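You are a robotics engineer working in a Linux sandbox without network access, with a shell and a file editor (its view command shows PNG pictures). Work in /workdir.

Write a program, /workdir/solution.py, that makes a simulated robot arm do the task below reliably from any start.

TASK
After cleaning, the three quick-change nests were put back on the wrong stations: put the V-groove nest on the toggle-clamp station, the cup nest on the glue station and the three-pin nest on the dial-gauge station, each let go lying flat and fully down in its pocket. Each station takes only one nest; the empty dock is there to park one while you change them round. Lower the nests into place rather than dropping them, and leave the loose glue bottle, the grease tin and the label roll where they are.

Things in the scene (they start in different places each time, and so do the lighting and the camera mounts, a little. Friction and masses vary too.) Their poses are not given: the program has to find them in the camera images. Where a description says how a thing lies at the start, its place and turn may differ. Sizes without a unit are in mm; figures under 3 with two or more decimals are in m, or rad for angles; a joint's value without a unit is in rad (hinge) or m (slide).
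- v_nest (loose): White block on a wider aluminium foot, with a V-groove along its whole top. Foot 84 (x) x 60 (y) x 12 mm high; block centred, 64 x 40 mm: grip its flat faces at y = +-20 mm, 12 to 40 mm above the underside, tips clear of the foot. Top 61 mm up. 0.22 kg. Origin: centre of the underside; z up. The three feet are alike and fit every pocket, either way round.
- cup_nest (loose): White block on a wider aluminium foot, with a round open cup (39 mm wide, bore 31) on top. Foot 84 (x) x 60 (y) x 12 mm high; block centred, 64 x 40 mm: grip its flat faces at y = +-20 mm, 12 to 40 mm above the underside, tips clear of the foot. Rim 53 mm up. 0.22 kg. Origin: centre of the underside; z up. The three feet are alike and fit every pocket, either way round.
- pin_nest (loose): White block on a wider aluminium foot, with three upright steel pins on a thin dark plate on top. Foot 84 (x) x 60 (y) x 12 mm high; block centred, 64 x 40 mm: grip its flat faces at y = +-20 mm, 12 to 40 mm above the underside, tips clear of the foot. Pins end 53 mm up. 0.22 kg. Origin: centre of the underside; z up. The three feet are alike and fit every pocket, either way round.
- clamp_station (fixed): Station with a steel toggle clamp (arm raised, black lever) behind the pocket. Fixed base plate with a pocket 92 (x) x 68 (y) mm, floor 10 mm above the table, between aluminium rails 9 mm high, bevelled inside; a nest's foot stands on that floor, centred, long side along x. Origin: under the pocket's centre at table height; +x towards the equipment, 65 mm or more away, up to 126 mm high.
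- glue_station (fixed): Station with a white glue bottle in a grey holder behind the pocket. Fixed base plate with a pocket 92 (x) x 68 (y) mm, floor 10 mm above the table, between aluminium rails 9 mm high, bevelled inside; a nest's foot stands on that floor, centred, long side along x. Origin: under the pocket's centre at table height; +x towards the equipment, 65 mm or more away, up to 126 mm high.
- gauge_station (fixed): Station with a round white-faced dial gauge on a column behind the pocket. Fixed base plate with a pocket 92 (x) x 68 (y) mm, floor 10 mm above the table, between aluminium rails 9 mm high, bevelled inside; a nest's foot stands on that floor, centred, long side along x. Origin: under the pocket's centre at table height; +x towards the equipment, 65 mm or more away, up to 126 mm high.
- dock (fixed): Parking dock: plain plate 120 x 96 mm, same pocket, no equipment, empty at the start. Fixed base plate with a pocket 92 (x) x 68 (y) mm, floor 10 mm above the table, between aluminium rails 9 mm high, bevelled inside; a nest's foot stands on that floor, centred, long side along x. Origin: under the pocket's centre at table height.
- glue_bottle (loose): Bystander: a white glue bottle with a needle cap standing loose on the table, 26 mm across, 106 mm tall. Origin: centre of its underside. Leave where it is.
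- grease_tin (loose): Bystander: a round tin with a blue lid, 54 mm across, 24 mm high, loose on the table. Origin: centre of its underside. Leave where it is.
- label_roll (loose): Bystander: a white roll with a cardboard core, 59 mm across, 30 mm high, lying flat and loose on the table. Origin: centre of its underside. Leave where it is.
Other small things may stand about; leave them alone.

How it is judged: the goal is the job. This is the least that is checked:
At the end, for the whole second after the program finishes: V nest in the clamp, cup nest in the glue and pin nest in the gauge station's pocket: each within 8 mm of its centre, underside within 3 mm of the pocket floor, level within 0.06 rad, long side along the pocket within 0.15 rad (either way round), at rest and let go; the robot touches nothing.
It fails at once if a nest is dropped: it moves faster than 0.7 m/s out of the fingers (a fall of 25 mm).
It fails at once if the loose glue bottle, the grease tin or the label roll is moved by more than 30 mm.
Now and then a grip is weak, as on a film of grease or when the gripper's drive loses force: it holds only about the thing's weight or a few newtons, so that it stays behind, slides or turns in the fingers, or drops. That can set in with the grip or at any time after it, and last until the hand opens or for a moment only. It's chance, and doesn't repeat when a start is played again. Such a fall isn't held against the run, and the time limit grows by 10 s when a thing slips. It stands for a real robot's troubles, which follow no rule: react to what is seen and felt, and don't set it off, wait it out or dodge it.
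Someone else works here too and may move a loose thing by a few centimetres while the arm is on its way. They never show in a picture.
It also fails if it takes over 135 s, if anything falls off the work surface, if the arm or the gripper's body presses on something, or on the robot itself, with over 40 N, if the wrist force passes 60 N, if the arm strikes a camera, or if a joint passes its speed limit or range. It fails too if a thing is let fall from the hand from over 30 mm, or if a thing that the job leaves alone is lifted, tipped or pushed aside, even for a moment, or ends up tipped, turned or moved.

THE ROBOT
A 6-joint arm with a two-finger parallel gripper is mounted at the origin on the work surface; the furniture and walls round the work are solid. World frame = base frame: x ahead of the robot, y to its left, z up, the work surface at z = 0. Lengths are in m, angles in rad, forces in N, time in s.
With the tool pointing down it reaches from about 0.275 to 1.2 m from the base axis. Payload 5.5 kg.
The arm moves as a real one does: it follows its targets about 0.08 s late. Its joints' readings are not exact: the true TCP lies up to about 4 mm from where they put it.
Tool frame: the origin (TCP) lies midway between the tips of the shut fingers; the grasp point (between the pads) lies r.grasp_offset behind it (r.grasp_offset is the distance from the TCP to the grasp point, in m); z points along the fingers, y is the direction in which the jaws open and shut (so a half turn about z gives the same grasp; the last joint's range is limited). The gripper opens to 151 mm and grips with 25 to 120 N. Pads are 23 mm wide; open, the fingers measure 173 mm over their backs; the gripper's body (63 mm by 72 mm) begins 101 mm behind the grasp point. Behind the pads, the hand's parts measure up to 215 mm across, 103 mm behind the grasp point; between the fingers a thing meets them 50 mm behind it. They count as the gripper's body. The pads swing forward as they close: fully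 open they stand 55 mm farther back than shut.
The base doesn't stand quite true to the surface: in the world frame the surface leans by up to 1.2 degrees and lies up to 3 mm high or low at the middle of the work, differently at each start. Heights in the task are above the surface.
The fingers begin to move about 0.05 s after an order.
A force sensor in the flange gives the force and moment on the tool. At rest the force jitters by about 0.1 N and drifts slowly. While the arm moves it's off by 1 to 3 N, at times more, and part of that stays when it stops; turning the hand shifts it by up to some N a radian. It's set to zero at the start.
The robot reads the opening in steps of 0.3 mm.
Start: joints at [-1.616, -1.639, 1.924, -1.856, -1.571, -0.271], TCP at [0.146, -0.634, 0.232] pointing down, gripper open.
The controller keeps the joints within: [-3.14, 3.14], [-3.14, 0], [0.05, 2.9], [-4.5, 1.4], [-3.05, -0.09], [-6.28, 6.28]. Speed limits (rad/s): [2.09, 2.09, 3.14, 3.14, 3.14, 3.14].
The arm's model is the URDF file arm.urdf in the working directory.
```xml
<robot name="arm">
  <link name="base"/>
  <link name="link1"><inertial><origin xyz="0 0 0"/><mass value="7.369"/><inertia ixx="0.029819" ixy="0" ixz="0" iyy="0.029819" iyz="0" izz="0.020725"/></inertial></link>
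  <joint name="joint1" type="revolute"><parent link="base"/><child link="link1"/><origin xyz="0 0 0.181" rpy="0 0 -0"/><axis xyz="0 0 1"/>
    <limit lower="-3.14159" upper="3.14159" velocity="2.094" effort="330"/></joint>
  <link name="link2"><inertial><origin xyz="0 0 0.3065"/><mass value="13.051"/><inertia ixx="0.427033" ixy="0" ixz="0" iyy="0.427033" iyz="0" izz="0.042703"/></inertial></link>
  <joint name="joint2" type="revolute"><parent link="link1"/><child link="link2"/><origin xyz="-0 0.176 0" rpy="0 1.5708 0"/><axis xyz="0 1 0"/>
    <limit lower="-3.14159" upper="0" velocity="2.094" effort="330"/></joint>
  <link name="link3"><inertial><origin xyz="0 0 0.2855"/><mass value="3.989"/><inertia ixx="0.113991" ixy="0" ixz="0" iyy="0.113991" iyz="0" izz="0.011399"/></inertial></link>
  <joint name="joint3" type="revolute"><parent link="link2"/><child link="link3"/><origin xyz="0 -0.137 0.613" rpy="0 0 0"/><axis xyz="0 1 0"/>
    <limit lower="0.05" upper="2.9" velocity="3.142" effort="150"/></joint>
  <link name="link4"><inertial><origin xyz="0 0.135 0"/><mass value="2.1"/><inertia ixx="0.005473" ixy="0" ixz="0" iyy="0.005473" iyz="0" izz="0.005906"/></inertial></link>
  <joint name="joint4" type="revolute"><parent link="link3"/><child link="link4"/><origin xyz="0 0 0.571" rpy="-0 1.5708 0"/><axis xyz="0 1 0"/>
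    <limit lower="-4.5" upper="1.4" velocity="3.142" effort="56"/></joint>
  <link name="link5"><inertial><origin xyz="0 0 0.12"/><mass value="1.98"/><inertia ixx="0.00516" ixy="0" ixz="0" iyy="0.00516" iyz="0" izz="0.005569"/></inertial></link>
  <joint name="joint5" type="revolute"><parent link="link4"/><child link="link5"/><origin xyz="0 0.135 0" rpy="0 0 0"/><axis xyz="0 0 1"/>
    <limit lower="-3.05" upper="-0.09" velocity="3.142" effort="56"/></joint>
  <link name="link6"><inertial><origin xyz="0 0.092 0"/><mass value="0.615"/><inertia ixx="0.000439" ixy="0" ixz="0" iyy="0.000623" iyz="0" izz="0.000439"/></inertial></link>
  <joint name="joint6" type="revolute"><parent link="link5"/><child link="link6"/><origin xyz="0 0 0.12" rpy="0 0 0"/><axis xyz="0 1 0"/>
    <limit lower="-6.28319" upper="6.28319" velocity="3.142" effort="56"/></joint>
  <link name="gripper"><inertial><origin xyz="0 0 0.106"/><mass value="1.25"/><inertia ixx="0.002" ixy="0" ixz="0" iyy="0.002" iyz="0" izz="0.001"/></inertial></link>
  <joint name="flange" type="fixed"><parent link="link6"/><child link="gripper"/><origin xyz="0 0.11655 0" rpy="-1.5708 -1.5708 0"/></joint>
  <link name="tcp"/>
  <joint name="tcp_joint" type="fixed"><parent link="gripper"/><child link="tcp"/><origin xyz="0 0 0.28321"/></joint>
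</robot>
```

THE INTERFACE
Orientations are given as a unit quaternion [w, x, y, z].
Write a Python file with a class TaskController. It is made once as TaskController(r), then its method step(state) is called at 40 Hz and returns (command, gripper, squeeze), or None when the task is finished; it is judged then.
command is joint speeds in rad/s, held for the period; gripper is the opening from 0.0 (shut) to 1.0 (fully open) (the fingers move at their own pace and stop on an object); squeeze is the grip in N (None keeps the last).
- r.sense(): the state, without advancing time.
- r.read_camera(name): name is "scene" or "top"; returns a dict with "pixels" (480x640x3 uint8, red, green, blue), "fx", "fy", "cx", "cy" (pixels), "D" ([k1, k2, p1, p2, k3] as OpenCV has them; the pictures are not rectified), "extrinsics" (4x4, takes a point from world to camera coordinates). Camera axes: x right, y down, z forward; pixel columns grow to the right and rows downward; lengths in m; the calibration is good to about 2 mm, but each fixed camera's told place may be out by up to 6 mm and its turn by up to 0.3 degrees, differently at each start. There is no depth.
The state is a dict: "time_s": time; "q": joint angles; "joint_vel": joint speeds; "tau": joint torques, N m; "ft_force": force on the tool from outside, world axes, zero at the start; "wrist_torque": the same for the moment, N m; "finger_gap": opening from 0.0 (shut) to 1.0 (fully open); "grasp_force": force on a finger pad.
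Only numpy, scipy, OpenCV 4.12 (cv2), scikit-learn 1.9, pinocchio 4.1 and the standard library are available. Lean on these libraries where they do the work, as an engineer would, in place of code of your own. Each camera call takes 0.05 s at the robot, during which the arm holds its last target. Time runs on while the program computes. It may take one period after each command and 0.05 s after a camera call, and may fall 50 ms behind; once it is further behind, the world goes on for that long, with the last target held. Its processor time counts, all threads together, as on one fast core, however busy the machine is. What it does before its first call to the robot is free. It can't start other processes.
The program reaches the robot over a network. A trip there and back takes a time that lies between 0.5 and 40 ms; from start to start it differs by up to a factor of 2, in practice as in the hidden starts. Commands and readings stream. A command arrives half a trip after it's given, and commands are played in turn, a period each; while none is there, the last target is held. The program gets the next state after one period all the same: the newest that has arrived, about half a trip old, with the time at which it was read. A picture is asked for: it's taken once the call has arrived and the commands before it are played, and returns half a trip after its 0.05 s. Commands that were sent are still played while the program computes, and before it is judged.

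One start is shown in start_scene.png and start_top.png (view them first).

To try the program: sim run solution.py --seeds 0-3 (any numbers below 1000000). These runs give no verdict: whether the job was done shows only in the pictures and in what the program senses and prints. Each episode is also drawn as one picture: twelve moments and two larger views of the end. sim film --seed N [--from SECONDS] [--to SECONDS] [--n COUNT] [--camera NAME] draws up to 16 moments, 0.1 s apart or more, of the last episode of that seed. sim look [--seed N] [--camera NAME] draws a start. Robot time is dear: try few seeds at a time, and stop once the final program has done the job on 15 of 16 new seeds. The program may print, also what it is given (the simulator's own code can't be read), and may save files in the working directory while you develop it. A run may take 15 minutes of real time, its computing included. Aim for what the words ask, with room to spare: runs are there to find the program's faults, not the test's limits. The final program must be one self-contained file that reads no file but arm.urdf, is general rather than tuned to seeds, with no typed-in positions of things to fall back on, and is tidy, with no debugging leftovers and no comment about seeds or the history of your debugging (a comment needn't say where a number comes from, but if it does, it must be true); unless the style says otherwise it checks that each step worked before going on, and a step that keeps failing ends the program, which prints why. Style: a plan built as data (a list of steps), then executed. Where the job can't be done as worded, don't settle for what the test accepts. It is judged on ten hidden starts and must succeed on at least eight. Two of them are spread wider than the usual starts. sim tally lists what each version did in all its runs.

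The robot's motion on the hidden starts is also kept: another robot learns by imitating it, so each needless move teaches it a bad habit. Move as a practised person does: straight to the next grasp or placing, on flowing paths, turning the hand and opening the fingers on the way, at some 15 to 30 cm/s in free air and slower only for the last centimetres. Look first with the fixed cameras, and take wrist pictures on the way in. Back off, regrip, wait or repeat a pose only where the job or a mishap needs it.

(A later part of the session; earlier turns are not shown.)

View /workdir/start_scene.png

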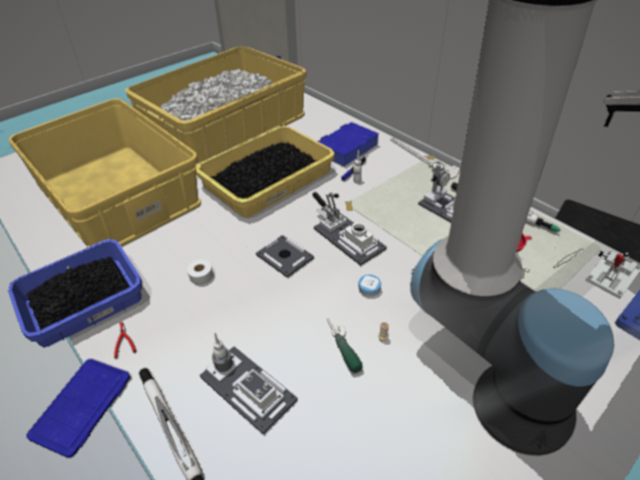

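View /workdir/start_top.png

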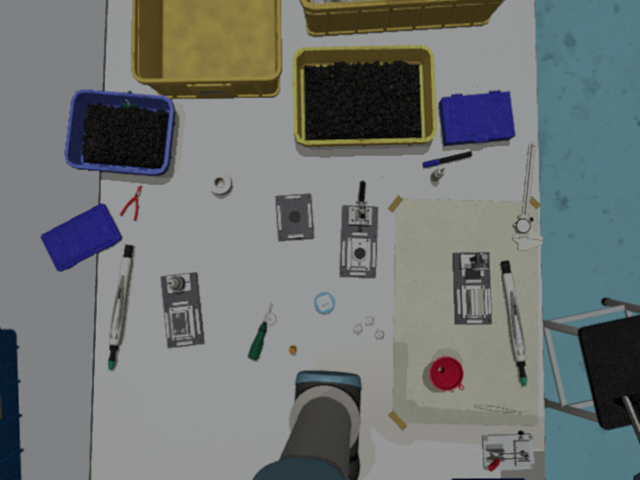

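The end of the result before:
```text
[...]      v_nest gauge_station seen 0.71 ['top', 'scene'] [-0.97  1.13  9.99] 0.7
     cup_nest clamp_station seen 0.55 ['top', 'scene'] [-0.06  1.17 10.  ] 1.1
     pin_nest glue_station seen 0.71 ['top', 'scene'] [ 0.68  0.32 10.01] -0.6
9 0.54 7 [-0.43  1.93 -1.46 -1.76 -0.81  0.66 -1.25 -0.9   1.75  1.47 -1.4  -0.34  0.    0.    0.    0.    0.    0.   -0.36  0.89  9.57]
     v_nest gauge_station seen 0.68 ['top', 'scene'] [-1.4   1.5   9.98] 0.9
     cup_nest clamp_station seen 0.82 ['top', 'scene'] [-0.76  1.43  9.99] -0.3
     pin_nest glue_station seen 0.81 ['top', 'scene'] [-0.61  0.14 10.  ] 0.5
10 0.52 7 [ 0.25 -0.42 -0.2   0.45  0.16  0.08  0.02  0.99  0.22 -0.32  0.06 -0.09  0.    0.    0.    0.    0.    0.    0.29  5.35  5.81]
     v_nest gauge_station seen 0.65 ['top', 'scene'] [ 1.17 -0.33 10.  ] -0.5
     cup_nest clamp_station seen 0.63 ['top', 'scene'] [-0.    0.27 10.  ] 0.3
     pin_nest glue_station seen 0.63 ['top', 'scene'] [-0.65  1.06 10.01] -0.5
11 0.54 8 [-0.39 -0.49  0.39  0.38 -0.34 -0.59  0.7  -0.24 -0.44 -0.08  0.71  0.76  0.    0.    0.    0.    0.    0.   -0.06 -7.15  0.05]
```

```bash
cd /workdir; cat > dev/capfit.py <<'E'
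from t2 import *
from scipy.optimize import least_squares
import glob
G=np.array([[[75,50,15],[72,72,3],[62,82,0]],[[45,32,-8],[43,48,-2],[37,54,0]]],float)
if os.path.exists('dev/capG.npy'): G=np.load('dev/capG.npy')
CAPS0=list(S.CAPS);S.CAPS[:]=[]
eps=[]
for s in range(12):
    if s==3 or not os.path.exists(f'data/run{s}.pkl'): eps.append([load(s)]+(pickle.load(open('data/exp1.pkl','rb'))[1] if s==3 else []))
for f in sorted(glob.glob('data/run*.pkl')): eps.append(pickle.load(open(f,'rb'))['pics'])
E=[]
for ds in eps:
    P=pics(ds[0]);B=Workbench(arm,finder,P);sv=B.survey
    E.append(dict(sv=sv,x=sv.state.copy(),W=np.linalg.cholesky(np.linalg.inv(sv.covariance)).T,P=P+[p for d in ds[1:] for p in pics(d,sv.cameras)]))
def outl(e,p,k,x,pts): return e['sv'].project(p.camera,apply(arm.link(p.q+x[12:18],CAPS0[k][0])@CAPS0[k][1],pts),x)
for it in range(10):
    pts=[cap_rings(*g) for g in G];H=np.eye(18)/10**2;g=np.zeros(18);back=[];stat={}
    for e in E:
        x=e['x'];R=[e['W']@(x-e['sv'].state)];Jx=[e['W']];Jg=[np.zeros((33,18))]
        for p in e['P']:
            for k in (0,1):
                o=outl(e,p,k,x,pts[k]);n,b=cap_edges(p,o)
                if len(b)<20: continue
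                sup=lambda o:(o@n.T).max(0);s0=sup(o);tol=max(6*.6**it,.7)
                if it>4 and (abs(b)<1.5).sum()<18: continue
                w=1/np.sqrt(1+(b/tol)**2)/1.2;stat.setdefault((k,p.camera.name),[]).append(np.median(abs(b)))
                jx=np.zeros((len(b),33));jg=np.zeros((len(b),18))
                for i in range(18): jx[:,i]=(sup(outl(e,p,k,x+1e-5*np.eye(33)[i],pts[k]))-s0)/1e-5
                for i in range(9): jg[:,9*k+i]=(sup(outl(e,p,k,x,cap_rings(*(G[k]+.3*np.eye(9)[i].reshape(3,3)))))-s0)/.3
                R.append(-b*w);Jx.append(jx*w[:,None]);Jg.append(jg*w[:,None])
        R=np.concatenate(R);Jx=np.vstack(Jx);Jg=np.vstack(Jg);A=np.linalg.inv(Jx.T@Jx);C=Jx.T@Jg
        H+=Jg.T@Jg-C.T@A@C;g+=Jg.T@R-C.T@A@Jx.T@R;back.append((A,C,Jx.T@R))
    d=-np.linalg.solve(H+np.eye(18)*.1,g);G=G+d.reshape(2,3,3)
    for e,(A,C,r) in zip(E,back): e['x']=e['x']-A@(r+C@d)
    print(it,{k:(len(v),round(float(np.mean(v)),2)) for k,v in stat.items()})
print(G.round(1).tolist());print(np.sqrt(np.diag(np.linalg.inv(H))))
X=np.array([e['x'][:21] for e in E])*1000;print(X);print(X.mean(0));print(X.std(0))
np.save('dev/capG.npy',G)
E
OMP_NUM_THREADS=1 python3 dev/capfit.py
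```

```text
0 {(0, 'scene'): (20, 1.85), (1, 'top'): (10, 0.6), (1, 'scene'): (7, 1.76)}
1 {(0, 'scene'): (20, 0.29), (1, 'top'): (10, 0.24), (1, 'scene'): (7, 0.31)}
2 {(0, 'scene'): (20, 0.24), (1, 'top'): (10, 0.2), (1, 'scene'): (7, 0.33)}
3 {(0, 'scene'): (20, 0.23), (1, 'top'): (10, 0.19), (1, 'scene'): (7, 0.34)}
4 {(0, 'scene'): (20, 0.22), (1, 'top'): (10, 0.19), (1, 'scene'): (7, 0.35)}
5 {(0, 'scene'): (20, 0.23), (1, 'top'): (10, 0.19), (1, 'scene'): (7, 0.35)}
6 {(0, 'scene'): (20, 0.22), (1, 'top'): (10, 0.19), (1, 'scene'): (7, 0.36)}
7 {(0, 'scene'): (20, 0.22), (1, 'top'): (10, 0.19), (1, 'scene'): (7, 0.38)}
8 {(0, 'scene'): (20, 0.22), (1, 'top'): (10, 0.19), (1, 'scene'): (7, 0.39)}
9 {(0, 'scene'): (20, 0.21), (1, 'top'): (10, 0.19), (1, 'scene'): (7, 0.39)}
[[[76.2, 53.3, 27.4], [71.3, 79.2, 11.6], [68.0, 84.5, 9.8]], [[46.5, 29.5, -18.9], [42.9, 50.5, -5.7], [38.9, 53.0, -3.7]]]
[0.15 0.8  0.4  0.54 1.43 0.73 0.85 1.25 0.45 0.14 1.03 0.52 0.32 1.08 0.68 1.68 1.38 1.02]
[[ 0.64  1.08  0.35 -1.    0.51 -0.29 -3.11 -0.3   0.93  1.37 -1.89  0.3   0.01  0.    0.    0.    0.    0.   -0.27 11.28  2.87]
 [ 2.51 -0.88  0.28  0.86  2.51 -0.83  2.2  -0.59 -2.67 -0.47  1.72 -0.49  0.01  0.    0.    0.    0.    0.    1.04  0.61 10.15]
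 [ 0.82  1.7  -0.01 -1.65  0.79  0.25  2.07 -4.3  -1.25  2.55  0.94 -1.66 -0.02  0.    0.    0.    0.    0.   -0.33  6.77  0.49]
 [-0.01  0.69 -0.56  0.6  -3.82  1.99  1.46 -2.57 -1.24 -3.78  0.46  2.04  1.11  0.29  1.34 -0.02 -0.45  0.   -2.31 -0.91 -3.57]
 [ 0.11 -2.09 -0.16  2.32  0.11 -2.33 -1.2   0.6   1.9  -1.22  0.64  1.68  0.01  0.    0.    0.    0.    0.    0.79 -6.49  6.56]
 [-0.57  0.39  0.1  -0.29 -0.44 -0.49  1.92  3.08 -1.49 -1.1   1.89  1.2  -0.01  0.    0.    0.    0.    0.   -0.37  9.08  3.57]
 [-0.88 -0.6  -0.14  0.52 -0.94  0.94  2.68  2.93 -0.65 -1.14  1.39 -0.04 -0.01  0.    0.    0.    0.    0.   -0.08  4.5   5.08]
 [ 0.24  0.9  -0.1  -1.05  0.17  1.8  -0.31 -1.8   0.31  1.67 -1.41 -2.03  0.    0.    0.    0.    0.    0.   -0.19 10.65 -4.05]
 [-0.27 -0.98 -0.02  0.94 -0.29 -0.31  1.51  2.72 -1.16 -1.7   1.47  0.83  0.01  0.    0.    0.    0.    0.    0.26 -1.39  3.12]
 [ 0.42  2.3  -1.87 -2.13 -0.03  0.88 -0.06 -1.75  0.44  1.44 -0.56 -1.29  0.01  0.    0.    0.    0.    0.   -0.07 -0.89  9.78]
 [ 1.27 -0.66 -0.17  0.71  1.19 -0.02  1.57 -0.43  1.65 -0.06  0.11 -0.87 -0.04  0.    0.    0.    0.    0.    0.72  4.84  5.81]
 [-1.38 -1.98  0.91  1.83 -1.33 -0.96 -2.17 -0.46  1.21  0.38 -0.36  1.25  0.02  0.    0.    0.    0.    0.   -0.04 -6.31 -0.47]]
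[ 0.24 -0.01 -0.11  0.14 -0.13  0.05  0.55 -0.24 -0.17 -0.17  0.37  0.08  0.09  0.02  0.11 -0.   -0.04  0.   -0.07  2.65  3.28]
[0.98 1.34 0.63 1.31 1.47 1.17 1.81 2.19 1.38 1.69 1.17 1.3  0.31 0.08 0.37 0.01 0.13 0.   0.81 5.88 4.4 ]
```

```bash
cd /workdir; python3 - <<'E'
s=open('solution.py').read()
s=s.replace("cap_rings((75, 50, 15), (72, 72, 3), (62, 82, 0))","cap_rings((76.2, 53.3, 27.4), (71.3, 79.2, 11.6), (68.0, 84.5, 9.8))")
s=s.replace("cap_rings((45, 32, -8), (43, 48, -2), (37, 54, 0))","cap_rings((46.5, 29.5, -18.9), (42.9, 50.5, -5.7), (38.9, 53.0, -3.7))")
s=s.replace('''        raise GiveUp("lost")
        yield
''','''        near = self.bench.where(step.nest)[:3, 3] * (1, 1, 0)
        yield from self.vantage([near], 2, 0.12)
        self.take_pictures()
        raise GiveUp("lost")
''')
open('solution.py','w').write(s)
E
cat > dev/logger.py <<'E'


import pickle as _pk, time as _tm
np.set_printoptions(precision=1,suppress=True,linewidth=200)
_Base=TaskController
_NOTES=[]
def _rep(self,name,score,patches):
    n=self.nests[name];_NOTES.append(f"    {name} {n.fixture} {n.status} {score:.2f} {[p.camera.name for p in patches]} {n.offset[:3,3]*1000} {np.degrees(heading(n.offset)):.1f}")
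Workbench.report=_rep
class TaskController(_Base):
    def __init__(s,r):
        s.log=[];s.pics=[];s.tag='';super().__init__(r)
    def take_pictures(s):
        class R:
            def read_camera(_,n): d[n]=[r.read_camera(n)];return d[n][0]
            def sense(_): d['state']=r.sense();return d['state']
        d={'tag':s.tag};r=s.robot;s.robot=R();p=super().take_pictures();s.robot=r;s.pics.append(d);_NOTES.append(f"  pic {len(s.pics)-1} t={d['state']['time_s']:.1f} {s.tag}");return p
    def pick(s,st): s.tag=str(st);yield from super().pick(st)
    def place(s,st): s.tag=str(st);yield from super().place(st)
    def find(s,st): s.tag=str(st);yield from super().find(st)
    def inspect(s,st): s.tag=str(st);yield from super().inspect(st)
    def note_landing(s,step,h,f,c):
        o=np.linalg.inv(s.bench.survey.fixture(step.fixture))@c
        print(f"  {s.state['time_s']:.1f} {step} h={h*1000:.1f} f={f} xy={o[:2,3]*1000} grip={s.grip(step.nest)[:3,3]*1000}")
    def step(s,st):
        t=_tm.process_time();o=super().step(st)
        s.log.append(dict(st,tag=s.tag,qc=s.q.copy(),gap=s.gap,cpu=_tm.process_time()-t))
        if o is None:
            n='data/tmp_%d.pkl'%(_tm.time()*1000);_pk.dump(dict(log=s.log,pics=s.pics,notes=_NOTES,x=s.bench and s.bench.survey.state),open(n,'wb'))
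            print(n,{k:f"{v.fixture[:3]} {v.offset[:2,3]*1000}" for k,v in s.bench.nests.items()})
        return o
E
cat > dev/go.sh <<'E'
#!/bin/bash
cd /workdir; cat solution.py dev/logger.py $2 > dev/cur.py
sim run dev/cur.py --seeds $1 > dev/out.txt; cat dev/out.txt
python3 - <<'P'
import re,os
for blk in re.split(r'(?m)^(?=seed \d+:)',open('dev/out.txt').read()):
    m=re.match(r'seed (\d+):.*?(data/tmp_\d+.pkl)',blk,re.S)
    if m: os.rename(m[2],f"data/{os.environ.get('PRE','run')}{m[1]}.pkl")
P
E
chmod +x dev/go.sh; dev/go.sh 0-1
```

```text
seed 0: ran (26.86 s, 0.3 s of it while the program computed)
  peaks (forces smoothed over 0.04 s; joint_speed as a share of its limit): {'wrist_N': 12.9, 'joint_speed': 0.34}
  printed:
    plan: pick pin_nest; place pin_nest dock; pick cup_nest; place cup_nest glue_station; pick v_nest; place v_nest clamp_station; pick pin_nest; place pin_nest gauge_station; inspect
      6.1 place pin_nest dock h=0.7 f=[-1.8  0.2  6.8] xy=[-0.2  0.1] grip=[-0.9  0.  12.8]
      11.5 place cup_nest glue_station h=5.0 f=[-0.1  2.9 14.4] xy=[ 0.7 -0.2] grip=[ 0.8  0.  15.4]
      18.3 place v_nest clamp_station h=2.9 f=[ 0.4 -0.5  6.9] xy=[0.3 0.1] grip=[ 0.8  0.  16.1]
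      24.1 place pin_nest gauge_station h=0.0 f=[-3.4 -0.7 14.4] xy=[-0.1  0.1] grip=[ 0.3  0.  15.7]
    done: each nest is seated on its station
    data/tmp_1799219677934.pkl {'v_nest': 'cla [0.5 2.8]', 'cup_nest': 'glu [1.6 0.3]', 'pin_nest': 'gau [0.2 3.3]'}
seed 1: ran (29.56 s, 0.49 s of it while the program computed)
  peaks (forces smoothed over 0.04 s; joint_speed as a share of its limit): {'wrist_N': 13.82, 'joint_speed': 0.29}
  printed:
    plan: pick v_nest; place v_nest dock; pick pin_nest; place pin_nest gauge_station; pick cup_nest; place cup_nest glue_station; pick v_nest; place v_nest clamp_station; inspect
      7.1 place v_nest dock h=0.3 f=[-1.  -0.3  5.8] xy=[-0.2  0.1] grip=[-4.7  0.  14.8]
      13.5 place pin_nest gauge_station h=1.1 f=[-2.4  0.5 11.3] xy=[-0.3  0.1] grip=[ 0.1  0.  15.5]
      19.4 place cup_nest glue_station h=0.1 f=[-1.8  1.  12.6] xy=[-0.1 -0. ] grip=[ 0.8  0.  15.5]
      26.8 place v_nest clamp_station h=0.4 f=[-3.3 -0.4 10.1] xy=[-0.3  0. ] grip=[ 0.2  0.  15.8]
    done: each nest is seated on its station
    data/tmp_1799219669651.pkl {'pin_nest': 'gau [-0.3  2.7]', 'v_nest': 'cla [0.6 3.2]', 'cup_nest': 'glu [0.4 3.5]'}
seed 0 drawn, picture: /workdir/pics/film_15_0.png
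seed 1 drawn, picture: /workdir/pics/film_15_1.png
2 run
```

View /workdir/pics/film_15_0.png

```bash
cd /workdir; cat > dev/plot.py <<'E'
from t2 import *
d=pickle.load(open(f'data/{sys.argv[1]}.pkl','rb'));L=d['log']
t0,t1=(float(sys.argv[2]),float(sys.argv[3])) if len(sys.argv)>2 else (0,L[-1]['time_s'])
L=[l for l in L if t0<=l['time_s']<=t1];t=np.array([l['time_s'] for l in L])
X=np.array([arm.hand(l['q'])[:3,3] for l in L]);V=np.linalg.norm(np.gradient(X,t,axis=0),axis=1)
rows=[('xyz',X.T),('speed',[V]),('force',np.array([l['ft_force'] for l in L]).T),('gap,gf',[[l['finger_gap']*151 for l in L],[l['grasp_force'] for l in L]]),('cpu',[[min(l['cpu'],.06) for l in L]])]
im=np.full((1000,1800,3),255,np.uint8)
for i,(n,ys) in enumerate(rows):
    lo,hi=np.min(ys),np.max(ys);cv2.putText(im,f'{n} {lo:.3f}..{hi:.3f}',(5,i*200+15),0,.5,(0,0,0));cv2.line(im,(0,i*200),(1800,i*200),(0,0,0))
    for y,c in zip(ys,[(220,0,0),(0,160,0),(0,0,220)]):
        cv2.polylines(im,[np.c_[(t-t0)/(t1-t0)*1799,i*200+195-(np.array(y)-lo)/(hi-lo+1e-9)*180].astype(np.int32)],False,c,1,cv2.LINE_AA)
for s in range(int(t0)+1,int(t1)+1): cv2.putText(im,str(s),(int((s-t0)/(t1-t0)*1799),995),0,.4,(0,0,0))
save('pics/a.png',im)
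if len(sys.argv)==2: print('\n'.join(d['notes']));print(d['x'][:21]*1000)
E
python3 dev/plot.py run0
```

View /workdir/pics/a.png

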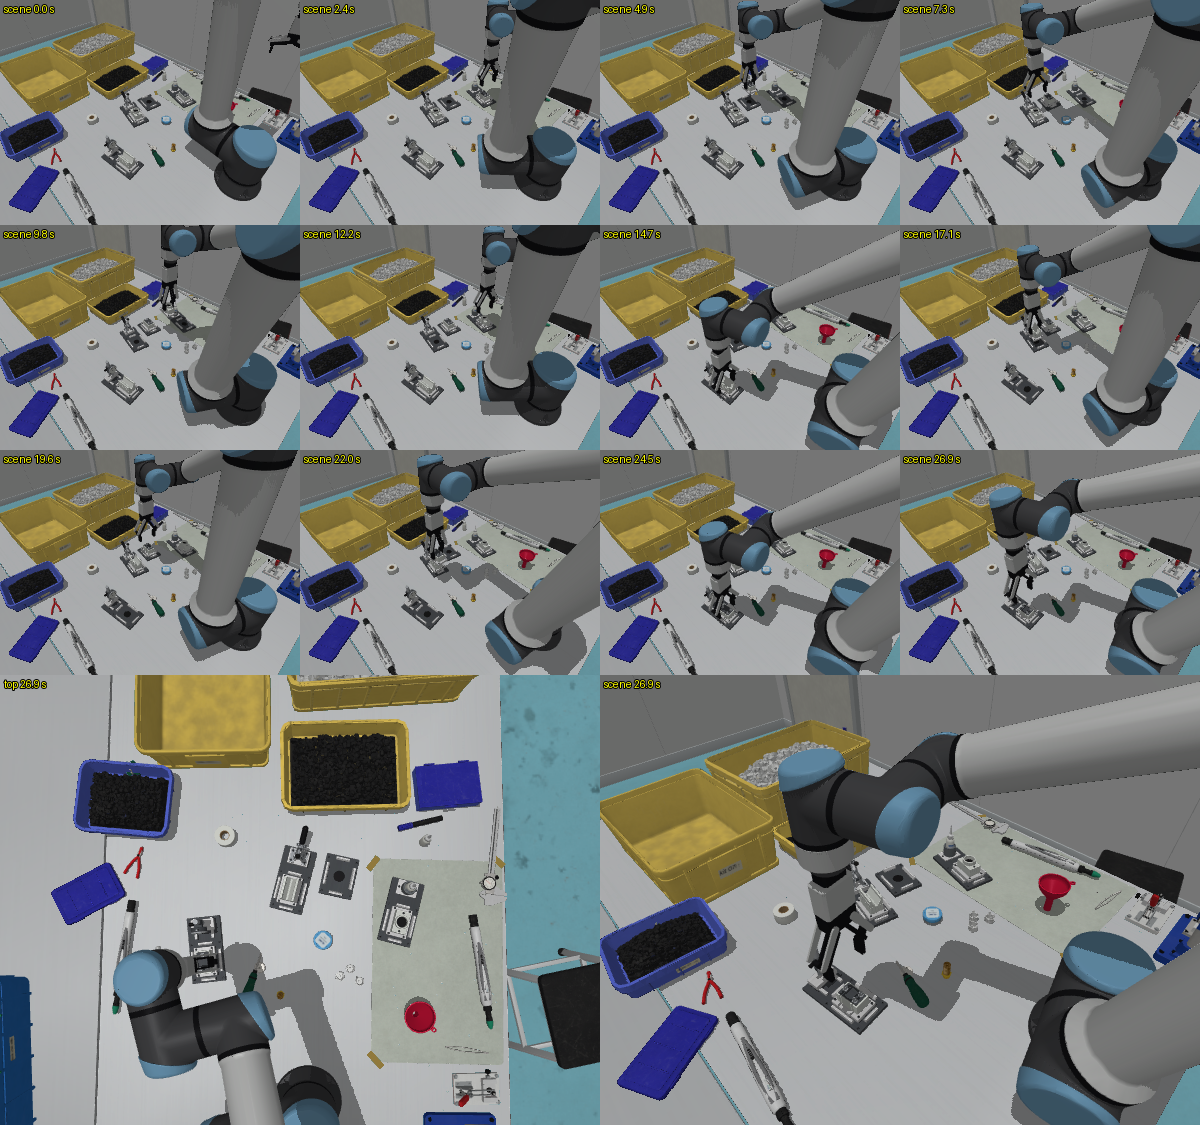

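```text
  pic 0 t=0.1 
    v_nest gauge_station seen 0.70 ['top', 'scene'] [-0.8 -0.  10. ] -0.6
    cup_nest clamp_station seen 0.81 ['top', 'scene'] [-0.   0.4 10. ] -0.3
    pin_nest glue_station seen 0.83 ['top', 'scene'] [ 1.4  1.6 10. ] 0.8
  pic 1 t=3.2 pick pin_nest
    v_nest gauge_station seen 0.70 ['top', 'scene'] [-0.8 -0.1 10. ] -0.6
    cup_nest clamp_station seen 0.81 ['top', 'scene'] [-0.1  0.4 10. ] -0.2
  pic 2 t=6.3 place pin_nest dock
    v_nest gauge_station seen 0.71 ['top', 'scene'] [-0.8 -0.1 10. ] -0.5
    cup_nest clamp_station seen 0.81 ['top', 'scene'] [-0.1  0.5 10. ] 0.0
  pic 3 t=8.2 pick cup_nest
    v_nest gauge_station seen 0.71 ['top', 'scene'] [-0.8 -0.1 10. ] -0.6
    pin_nest dock seen 0.77 ['top'] [ 0.8  1.2 10. ] 0.2
  pic 4 t=11.6 place cup_nest glue_station
    v_nest gauge_station seen 0.71 ['top', 'scene'] [-0.8 -0.1 10. ] -0.7
    pin_nest dock seen 0.82 ['top', 'scene'] [ 0.9  1.3 10. ] 0.1
  pic 5 t=14.9 pick v_nest
    cup_nest glue_station seen 0.81 ['top', 'scene'] [ 1.5  0.3 10. ] 0.2
    pin_nest dock seen 0.85 ['top'] [ 0.8  1.2 10. ] 0.2
  pic 6 t=18.4 place v_nest clamp_station
    cup_nest glue_station seen 0.82 ['top', 'scene'] [ 1.6  0.3 10. ] 0.4
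    pin_nest dock seen 0.77 ['top'] [ 0.8  1.2 10. ] 0.2
  pic 7 t=20.3 pick pin_nest
    v_nest clamp_station seen 0.69 ['top', 'scene'] [ 0.3  2.5 10. ] 0.1
    cup_nest glue_station seen 0.60 ['scene'] [ 1.4  2.  10. ] 1.5
  pic 8 t=24.3 place pin_nest gauge_station
    v_nest clamp_station seen 0.69 ['top'] [ 0.5  2.8 10. ] 0.2
    cup_nest glue_station seen 0.82 ['top', 'scene'] [ 1.6  0.2 10. ] 0.3
  pic 9 t=25.5 inspect
    v_nest clamp_station seen 0.69 ['top'] [ 0.5  2.8 10. ] 0.3
    cup_nest glue_station seen 0.83 ['top', 'scene'] [ 1.6  0.3 10. ] 0.2
    pin_nest gauge_station seen 0.57 ['scene'] [ 0.2  3.3 10. ] 1.3
[ 0.53  2.7  -1.92 -0.16  0.69 -1.16 -5.24  2.47 -0.23  4.77  0.11 -1.07 -0.09  1.21  0.77  0.22  0.05  0.    1.69  9.04  2.18]
```

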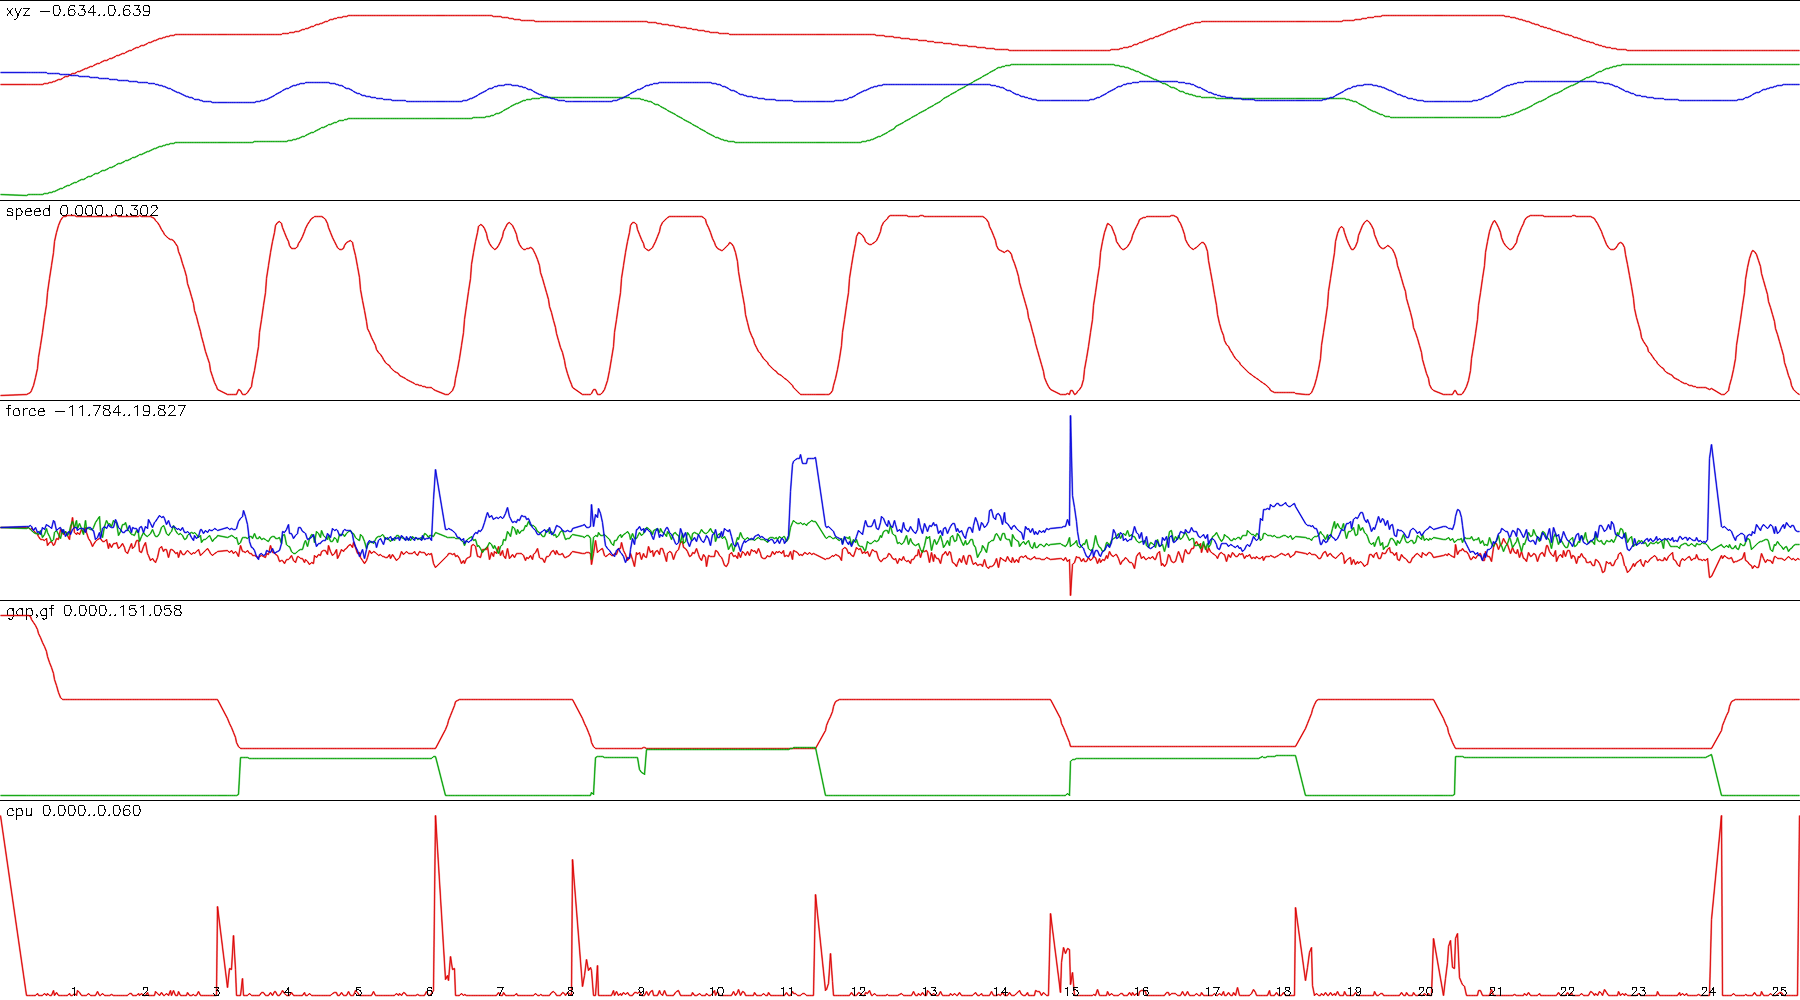

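```bash
cd /workdir; cat > dev/dump.py <<'E'
from t2 import *
d=pickle.load(open(f'data/{sys.argv[1]}.pkl','rb'))
for l in d['log']:
    if float(sys.argv[2])<=l['time_s']<=float(sys.argv[3]): print(round(l['time_s'],3),l['tag'][:7],l['ft_force'].round(1),l['wrist_torque'],round(l['finger_gap']*151,1),round(l['grasp_force'],1),(arm.hand(l['q'])[:3,3]*1000).round(1),round(arm.hand(l['qc'])[2,3]*1000,1))
E
python3 dev/dump.py run0 14.7 15.3; python3 dev/dump.py run0 17.5 18.5; python3 dev/dump.py run0 8.9 9.2;  python3 dev/dump.py run1 3.5 4.4; sim film --seed 0 --from 14.6 --to 18.4 --n 8
```

```bash
cd /workdir; dev/go.sh 2-7
```

```text
14.717 pick v_ [-5.6 -3.3 -0.5] [-0.16  0.19  0.06] 80.0 0.0 [389.9 291.   33.7] 31.5
14.742 pick v_ [-5.6 -3.3 -0.8] [-0.16  0.17  0.05] 80.0 0.0 [389.9 291.   32.9] 31.4
14.767 pick v_ [-5.2 -2.7 -0.1] [-0.16  0.17  0.04] 80.0 0.0 [389.9 291.   32.3] 31.4
14.792 pick v_ [-5.4 -3.1 -0.2] [-0.17  0.16  0.05] 80.0 0.0 [389.9 291.   31.8] 31.4
14.817 pick v_ [-5.5 -3.  -0.1] [-0.15  0.18  0.06] 80.0 0.0 [390.  291.   31.5] 31.4
14.958 pick v_ [-5.4 -2.8  0.1] [-0.16  0.17  0.05] 64.3 0.0 [390.1 291.1  31.3] 31.4
14.983 pick v_ [-5.5 -2.9  0. ] [-0.16  0.15  0.06] 60.4 0.0 [390.2 291.1  31.3] 31.4
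15.008 pick v_ [-5.6 -3.   0.2] [-0.16  0.17  0.05] 56.4 0.0 [390.2 291.1  31.3] 31.4
15.033 pick v_ [-5.2 -3.2  0.2] [-0.16  0.16  0.04] 52.4 0.0 [390.2 291.1  31.4] 31.4
15.058 pick v_ [-5.9 -2.7  1.5] [-0.67  0.21  0.03] 48.4 1.4 [390.2 291.1  31.4] 31.4
15.083 pick v_ [-5.6 -1.7  0.4] [0.02 0.15 0.04] 44.4 0.0 [390.2 291.   31.4] 31.4
15.108 pick v_ [-11.8  -3.3  19.8] [-0.32  2.34  0.12] 40.8 28.2 [390.2 291.1  31.4] 31.5
15.133 place v [-6.5 -2.9  5.7] [-0.19  0.56  0.07] 40.4 29.7 [390.5 291.2  31.6] 31.6
15.158 place v [-6.1 -2.8  3.5] [-0.08  0.35  0.03] 40.4 29.8 [390.5 291.2  31.7] 31.9
15.183 place v [-5.1 -2.3  1.2] [ 0.01 -0.08  0.05] 40.4 30.2 [390.5 291.2  31.7] 32.4
15.208 place v [-5.3 -3.  -0.6] [-0.12  0.03  0.04] 40.4 30.4 [390.4 291.2  31.7] 33.3
15.233 place v [-5.3 -3.5 -2.8] [-0.18  0.17  0.05] 40.4 30.7 [390.2 291.1  31.8] 34.7
15.258 place v [-5.8 -3.2 -3.3] [-0.17  0.17  0.07] 40.4 30.7 [390.1 291.1  32. ] 36.6
15.283 place v [-5.4 -2.8 -3.6] [-0.15  0.26  0.04] 40.4 30.7 [389.9 291.   32.4] 39.1
17.508 place v [-4.7 -2.1 -3.4] [-0.13  0.15  0.03] 40.4 30.8 [595.3  52.4  45.7] 41.2
17.533 place v [-4.6 -1.3 -4.1] [-0.11  0.14  0.04] 40.4 30.8 [595.3  52.4  44.5] 40.3
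17.558 place v [-5.3 -1.3 -3.7] [-0.14  0.16  0.04] 40.4 30.8 [595.3  52.4  43.4] 39.4
17.583 place v [-4.8 -1.3 -3.1] [-0.11  0.16  0.04] 40.4 30.8 [595.4  52.4  42.3] 38.6
17.608 place v [-5.  -0.5 -2.9] [-0.08  0.18  0.02] 40.4 30.8 [595.4  52.4  41.3] 37.8
17.633 place v [-4.8 -0.9 -3.3] [-0.1   0.16  0.04] 40.4 30.8 [595.4  52.4  40.3] 37.1
17.658 place v [-5.3 -1.1 -2.5] [-0.11  0.16  0.05] 40.4 30.8 [595.4  52.4  39.5] 36.5
17.683 place v [-5.2 -1.2 -1.5] [-0.1  -0.    0.04] 40.4 30.9 [595.4  52.4  38.6] 35.8
17.708 place v [-5.4 -1.5 -2. ] [-0.08  0.1   0.03] 40.4 30.7 [595.4  52.4  37.9] 35.2
17.733 place v [-5.1 -1.  -2.3] [-0.08  0.15  0.02] 40.4 30.7 [595.4  52.4  37.2] 34.7
17.758 place v [-5.3 -1.2 -1.8] [-0.06  0.13  0.03] 40.4 30.8 [595.4  52.4  36.5] 34.2
17.783 place v [-5.4 -2.2  1.6] [-0.32  0.28  0.06] 40.4 31.5 [595.5  52.3  35.9] 33.7
17.808 place v [-5.1 -1.9  1.2] [-0.29  0.21  0.03] 40.4 32.2 [595.6  52.3  35.4] 33.2
17.833 place v [-5.6 -1.   3.2] [-0.15  0.37  0.06] 40.4 31.8 [595.6  52.3  34.8] 33.1
17.858 place v [-5.1 -1.   3.3] [-0.17  0.36  0.05] 40.4 31.9 [595.7  52.3  34.4] 33.0
17.883 place v [-5.1 -1.3  3.4] [-0.14  0.27  0.04] 40.4 32.1 [595.8  52.3  34. ] 32.9
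17.908 place v [-5.  -1.3  3.2] [-0.15  0.25  0.04] 40.4 32.3 [595.8  52.3  33.7] 32.8
17.933 place v [-4.9 -1.3  4. ] [-0.12  0.25  0.05] 40.4 32.5 [595.9  52.3  33.4] 32.7
17.958 place v [-5.  -1.5  3.8] [-0.11  0.28  0.05] 40.4 32.6 [595.9  52.3  33.3] 32.6
17.983 place v [-5.2 -1.4  3.8] [-0.13  0.3   0.04] 40.4 32.7 [595.9  52.3  33.1] 32.4
18.008 place v [-5.  -1.6  4.2] [-0.11  0.28  0.05] 40.4 32.8 [595.9  52.3  33. ] 32.3
18.033 place v [-4.8 -1.6  4.3] [-0.08  0.27  0.04] 40.4 32.8 [595.9  52.3  32.9] 32.2
18.058 place v [-4.7 -1.6  3.9] [-0.11  0.27  0.04] 40.4 32.9 [595.9  52.3  32.8] 32.1
18.083 place v [-4.6 -1.5  3.9] [-0.08  0.28  0.04] 40.4 33.0 [596.   52.3  32.7] 32.0
18.108 place v [-4.7 -1.4  4.1] [-0.08  0.22  0.02] 40.4 33.0 [596.   52.3  32.6] 31.9
18.133 place v [-4.8 -1.4  4.4] [-0.09  0.21  0.05] 40.4 33.1 [596.   52.3  32.5] 31.8
18.158 place v [-4.7 -1.5  4.2] [-0.09  0.21  0.04] 40.4 33.2 [596.   52.3  32.4] 31.7
18.183 place v [-4.6 -1.7  3.8] [-0.08  0.21  0.04] 40.4 33.2 [596.   52.3  32.3] 31.6
18.208 place v [-5.2 -1.4  3.8] [-0.06  0.19  0.02] 40.4 33.3 [596.   52.3  32.2] 31.5
18.233 place v [-4.8 -2.   4. ] [-0.07  0.19  0.03] 40.4 33.4 [596.   52.3  32.1] 31.4
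18.258 place v [-4.7 -1.6  4.3] [-0.06  0.18  0.04] 40.4 33.4 [596.   52.3  32. ] 32.0
18.283 place v [-4.2 -1.5  3.7] [-0.05  0.17  0.04] 40.4 33.5 [596.   52.3  31.9] 32.0
18.425 pick pi [-4.6 -1.6  0.8] [-0.11  0.16  0.03] 56.1 0.0 [596.   52.3  32. ] 32.1
18.45 pick pi [-4.8 -1.9  0.4] [-0.1   0.15  0.04] 60.1 0.0 [596.   52.3  32. ] 32.4
18.475 pick pi [-4.4 -1.8  0.4] [-0.1   0.15  0.04] 64.0 0.0 [596.   52.3  32.1] 32.9
18.5 pick pi [-4.7 -2.1  0.3] [-0.12  0.15  0.04] 68.0 0.0 [596.   52.3  32.1] 33.8
8.9 place c [-4.5 -2.  -3.7] [0.03 0.12 0.04] 38.9 31.7 [595.   52.3  80.9] 111.7
8.925 place c [-5.5 -1.1 -1.8] [0.01 0.09 0.03] 38.9 31.2 [595.   51.6  88.1] 118.1
8.95 place c [-6.7 -1.8 -2.9] [0.09 0.08 0.04] 38.9 31.2 [594.8  50.7  95.3] 124.0
8.975 place c [-4.3 -1.9 -0.3] [0.13 0.05 0.04] 38.9 31.2 [594.6  49.4 102.4] 129.5
9.0 place c [-4.7 -1.4 -0.3] [0.13 0.09 0.04] 38.9 31.2 [594.2  47.7 109.2] 134.6
9.025 place c [-4.4 -0.8  0.2] [0.14 0.08 0.03] 39.2 21.0 [593.7  45.6 115.8] 139.3
9.05 place c [-5.5 -1.3 -0.5] [0.16 0.08 0.02] 39.2 19.2 [593.1  43.2 121.9] 143.6
9.075 place c [-4.5 -1.  -0.1] [0.16 0.1  0.03] 39.5 18.1 [592.3  40.3 127.6] 147.5
9.1 place c [-5.1 -0.4 -0.8] [0.15 0.09 0.03] 39.5 17.2 [591.3  37.1 132.9] 151.0
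9.125 place c [-5.2  0.1 -0.2] [0.24 0.43 0.04] 38.6 37.9 [590.3  33.5 137.7] 154.0
9.15 place c [-3.3 -0.  -0.5] [0.14 0.02 0.04] 38.6 37.9 [589.1  29.5 142.1] 156.6
9.175 place c [-4.3 -0.4 -0.8] [0.14 0.09 0.04] 38.6 37.9 [587.8  25.1 146.1] 158.9
9.2 place c [-4.  -1.2 -1.6] [0.14 0.08 0.04] 38.6 37.9 [586.4  20.3 149.7] 160.7
3.517 pick v_ [-0.5  4.3 -0.4] [ 0.06 -0.11  0.09] 80.0 0.0 [641.3 -92.9  69.9] 50.9
3.542 pick v_ [-0.1  3.8 -1.9] [ 0.03 -0.08  0.07] 80.0 0.0 [641.4 -92.7  65. ] 47.3
3.567 pick v_ [ 0.3  3.6 -2. ] [ 0.03 -0.09  0.06] 80.0 0.0 [641.4 -92.6  60.4] 43.9
3.592 pick v_ [ 1.2  4.  -2.1] [ 0.03 -0.08  0.09] 80.0 0.0 [641.4 -92.6  56.1] 40.9
3.617 pick v_ [ 1.7  3.5 -1.8] [-0.01 -0.05  0.06] 80.0 0.0 [641.4 -92.6  52.1] 38.1
3.642 pick v_ [ 2.1  3.6 -2. ] [-0.01 -0.05  0.07] 80.0 0.0 [641.4 -92.6  48.4] 35.5
3.667 pick v_ [ 0.5  4.2 -1.2] [ 0.01 -0.06  0.06] 80.0 0.0 [641.4 -92.6  44.9] 33.3
3.692 pick v_ [ 0.6  3.3 -1.4] [-0.02 -0.07  0.06] 80.0 0.0 [641.5 -92.6  41.9] 31.4
3.717 pick v_ [ 1.2  3.9 -0.6] [ 0.   -0.05  0.07] 80.0 0.0 [641.5 -92.6  39. ] 29.7
3.742 pick v_ [ 1.9  4.2 -0.7] [-0.01 -0.05  0.07] 80.0 0.0 [641.4 -92.6  36.4] 28.3
3.767 pick v_ [ 1.1  4.7 -1.4] [ 0.01 -0.04  0.06] 80.0 0.0 [641.4 -92.6  34.1] 27.3
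3.792 pick v_ [ 1.6  4.3 -0.6] [-0.   -0.04  0.07] 80.0 0.0 [641.4 -92.6  32. ] 26.4
3.817 pick v_ [ 1.9  4.1 -1.2] [ 0.   -0.06  0.09] 80.0 0.0 [641.4 -92.6  30.2] 25.9
3.842 pick v_ [ 0.9  4.1 -0.7] [-0.   -0.04  0.04] 80.0 0.0 [641.3 -92.6  28.8] 25.5
3.867 pick v_ [ 0.8  4.  -1. ] [ 0.   -0.05  0.07] 80.0 0.0 [641.3 -92.6  27.6] 25.4
3.892 pick v_ [ 1.   3.6 -0.2] [-0.   -0.05  0.07] 80.0 0.0 [641.3 -92.6  26.7] 25.3
3.917 pick v_ [ 0.7  4.3 -0.3] [-0.01 -0.05  0.06] 80.0 0.0 [641.4 -92.6  26.1] 25.2
3.942 pick v_ [ 1.1  3.8 -0.4] [-0.01 -0.06  0.07] 80.0 0.0 [641.4 -92.6  25.6] 25.2
3.967 pick v_ [ 1.4  3.9 -0.1] [-0.   -0.06  0.07] 80.0 0.0 [641.4 -92.6  25.4] 25.2
4.108 pick v_ [1.6 4.1 0.2] [-0.02 -0.06  0.06] 64.3 0.0 [641.6 -92.7  25.2] 25.2
4.133 pick v_ [1.1 3.9 0. ] [-0.02 -0.06  0.06] 60.4 0.0 [641.6 -92.7  25.2] 25.2
4.158 pick v_ [0.9 3.9 0.3] [-0.01 -0.05  0.06] 56.4 0.0 [641.6 -92.7  25.2] 25.2
4.183 pick v_ [1.2 3.9 0.3] [-0.02 -0.04  0.05] 52.4 0.0 [641.6 -92.7  25.2] 25.2
4.208 pick v_ [1.6 2.4 0.6] [-0.29 -0.15  0.06] 48.4 0.0 [641.7 -92.8  25.3] 25.2
4.233 pick v_ [1.1 3.3 0.5] [-0.11 -0.05  0.06] 44.4 0.2 [641.7 -92.8  25.3] 25.2
4.258 pick v_ [-3.2  6.4 19.4] [1.13 1.46 0.05] 40.8 28.0 [641.7 -92.7  25.3] 25.4
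4.283 place v [0.8 4.3 4. ] [0.16 0.13 0.06] 40.4 29.9 [641.9 -92.8  25.5] 25.5
4.308 place v [1.1 4.1 3. ] [ 0.09 -0.07  0.07] 40.4 30.0 [641.9 -92.8  25.5] 25.7
4.333 place v [1.7 4.  1.2] [-0.02 -0.32  0.07] 40.4 30.2 [641.9 -92.8  25.6] 26.2
4.358 place v [ 1.5  4.1 -0.2] [-0.06 -0.22  0.07] 40.4 30.4 [641.9 -92.8  25.6] 27.1
4.383 place v [ 1.1  4.1 -2.5] [-0.05 -0.08  0.06] 40.4 30.7 [641.7 -92.7  25.7] 28.5
picture: /workdir/pics/part_0_0.png
```

```text
seed 2: ran (28.44 s, 0.68 s of it while the program computed)
  peaks (forces smoothed over 0.04 s; joint_speed as a share of its limit): {'wrist_N': 45.47, 'joint_speed': 0.29}
  printed:
    plan: pick pin_nest; place pin_nest dock; pick cup_nest; place cup_nest glue_station; pick v_nest; place v_nest clamp_station; pick pin_nest; place pin_nest gauge_station; inspect
      8.1 place pin_nest dock h=6.5 f=[-2.6 -3.7 14.3] xy=[ 0.5 -1.9] grip=[-0.9  0.  14.9]
      14.3 place cup_nest glue_station h=-1.6 f=[-1.9  2.5 14.2] xy=[-0.   0.1] grip=[ 0.3  0.  15.6]
      19.6 place v_nest clamp_station h=0.7 f=[-3.5 -1.8  8.7] xy=[-0.2 -0.1] grip=[ 0.3  0.  15.5]
      25.7 place pin_nest gauge_station h=-1.0 f=[-1.   0.2 11.2] xy=[-0.1  0.1] grip=[ 0.5  0.  15.9]
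    done: each nest is seated on its station
    data/tmp_1799219880672.pkl {'v_nest': 'cla [-0.2  3. ]', 'pin_nest': 'gau [3.2 2.2]', 'cup_nest': 'glu [1.9 1.6]'}
seed 3: ran (29.13 s, 0.72 s of it while the program computed)
  peaks (forces smoothed over 0.04 s; joint_speed as a share of its limit): {'wrist_N': 43.0, 'joint_speed': 0.42}
  printed:
    plan: pick pin_nest; place pin_nest dock; pick cup_nest; place cup_nest glue_station; pick v_nest; place v_nest clamp_station; pick pin_nest; place pin_nest gauge_station; inspect
      7.8 place pin_nest dock h=10.6 f=[ 2.3  0.9 12.3] xy=[1.4 0.4] grip=[-0.4  0.  16.2]
      14.4 place cup_nest glue_station h=2.1 f=[0.8 0.8 6.5] xy=[0.  0.2] grip=[ 0.5  0.  16.7]
      19.9 place v_nest clamp_station h=1.0 f=[-3.3  0.1 10.7] xy=[-0.1  0.1] grip=[ 0.4  0.  16.4]
      26.4 place pin_nest gauge_station h=0.9 f=[-2.7  0.3 13.7] xy=[-0.1  0.1] grip=[ 0.4  0.  15.7]
    done: each nest is seated on its station
    data/tmp_1799219877972.pkl {'pin_nest': 'gau [2.7 1.6]', 'v_nest': 'cla [0.3 1.8]', 'cup_nest': 'glu [ 1.4 -0.5]'}
seed 4: ran (29.88 s, 0.62 s of it while the program computed)
  peaks (forces smoothed over 0.04 s; joint_speed as a share of its limit): {'wrist_N': 12.78, 'joint_speed': 0.33}
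  printed:
    plan: pick pin_nest; place pin_nest dock; pick cup_nest; place cup_nest glue_station; pick v_nest; place v_nest clamp_station; pick pin_nest; place pin_nest gauge_station; inspect
      7.2 place pin_nest dock h=0.3 f=[-1.5  0.5 10.1] xy=[-0.1 -0.1] grip=[-1.2  0.  17. ]
      14.9 place cup_nest glue_station h=-1.0 f=[-1.3  2.  13.5] xy=[-0.1  0. ] grip=[-0.1  0.  15. ]
      21.5 place v_nest clamp_station h=0.7 f=[-2.  -3.6  8.2] xy=[-0.2 -0.6] grip=[ 0.4  0.  15.5]
      27.2 place pin_nest gauge_station h=-0.3 f=[-2.9  1.2 13.6] xy=[-0.3 -0. ] grip=[ 0.4  0.  15.8]
    done: each nest is seated on its station
    data/tmp_1799219881088.pkl {'v_nest': 'cla [-2.2  3.8]', 'pin_nest': 'gau [1.  1.4]', 'cup_nest': 'glu [ 2.5 -2. ]'}
seed 5: ran (29.5 s, 0.82 s of it while the program computed)
  peaks (forces smoothed over 0.04 s; joint_speed as a share of its limit): {'wrist_N': 25.7, 'joint_speed': 0.46}
  printed:
    plan: pick cup_nest; place cup_nest dock; pick v_nest; place v_nest clamp_station; pick pin_nest; place pin_nest gauge_station; pick cup_nest; place cup_nest glue_station; inspect
      6.6 place cup_nest dock h=2.4 f=[-5.2  1.8 17. ] xy=[-0.1  0.2] grip=[-2.8  0.  17.7]
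      12.8 place v_nest clamp_station h=-2.7 f=[-2.   0.8 10.9] xy=[-0.1  0.1] grip=[ 0.1  0.  14.9]
      20.6 place pin_nest gauge_station h=-0.7 f=[-1.7  0.6 11.9] xy=[-0.2  0.1] grip=[ 0.8  0.  13.9]
      26.8 place cup_nest glue_station h=1.7 f=[-1.4 -1.3  5.6] xy=[-0.2 -1.5] grip=[ 0.2  0.  15.8]
    done: each nest is seated on its station
    data/tmp_1799219871950.pkl {'cup_nest': 'glu [-2.6  3.7]', 'v_nest': 'cla [0.7 0.8]', 'pin_nest': 'gau [1.3 3.2]'}
seed 6: ran (30.11 s, 0.27 s of it while the program computed)
  peaks (forces smoothed over 0.04 s; joint_speed as a share of its limit): {'wrist_N': 47.94, 'joint_speed': 0.38}
  printed:
    plan: pick pin_nest; place pin_nest dock; pick cup_nest; place cup_nest glue_station; pick v_nest; place v_nest clamp_station; pick pin_nest; place pin_nest gauge_station; inspect
      7.6 place pin_nest dock h=1.1 f=[-0.  -6.6  5.7] xy=[-0.1 -0.6] grip=[ 1.4  0.  16. ]
      14.3 place cup_nest glue_station h=-0.1 f=[-2.6  3.2 13.2] xy=[-0.2  0.3] grip=[ 0.4  0.  15. ]
      20.2 place v_nest clamp_station h=-3.8 f=[-2.   0.8  8.3] xy=[0.1 0.2] grip=[ 0.4  0.  15.3]
      27.4 place pin_nest gauge_station h=-0.4 f=[-2.3  2.2 10. ] xy=[-0.3  0.1] grip=[ 0.4  0.  15.7]
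    done: each nest is seated on its station
    data/tmp_1799219976364.pkl {'v_nest': 'cla [0.6 1.2]', 'pin_nest': 'gau [2.6 2.1]', 'cup_nest': 'glu [-0.3 -2. ]'}
seed 7: ran (29.62 s, 0.42 s of it while the program computed)
  peaks (forces smoothed over 0.04 s; joint_speed as a share of its limit): {'wrist_N': 30.27, 'joint_speed': 0.33}
  printed:
    plan: pick cup_nest; place cup_nest dock; pick v_nest; place v_nest clamp_station; pick pin_nest; place pin_nest gauge_station; pick cup_nest; place cup_nest glue_station; inspect
      7.2 place cup_nest dock h=-1.2 f=[-3.4  1.9 14.1] xy=[-0.   0.2] grip=[-2.7  0.  15.6]
      13.1 place v_nest clamp_station h=-1.5 f=[-3.3  0.7 14.1] xy=[-0.   0.1] grip=[-0.   0.  15.5]
      19.4 place pin_nest gauge_station h=0.3 f=[-2.5  1.5  9.3] xy=[-0.2  0.2] grip=[ 0.1  0.  15.7]
      26.9 place cup_nest glue_station h=2.0 f=[-1.  -0.   6.1] xy=[-0. -1.] grip=[ 0.2  0.  15.7]
    done: each nest is seated on its station
    data/tmp_1799219970167.pkl {'cup_nest': 'glu [-1.8  3.6]', 'v_nest': 'cla [-0.   2.3]', 'pin_nest': 'gau [2.4 1.8]'}
seed 2 drawn, picture: /workdir/pics/film_21_2.png
seed 3 drawn, picture: /workdir/pics/film_21_3.png
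seed 4 drawn, picture: /workdir/pics/film_21_4.png
seed 5 drawn, picture: /workdir/pics/film_21_5.png
seed 6 drawn, picture: /workdir/pics/film_21_6.png
seed 7 drawn, picture: /workdir/pics/film_21_7.png
6 run
```

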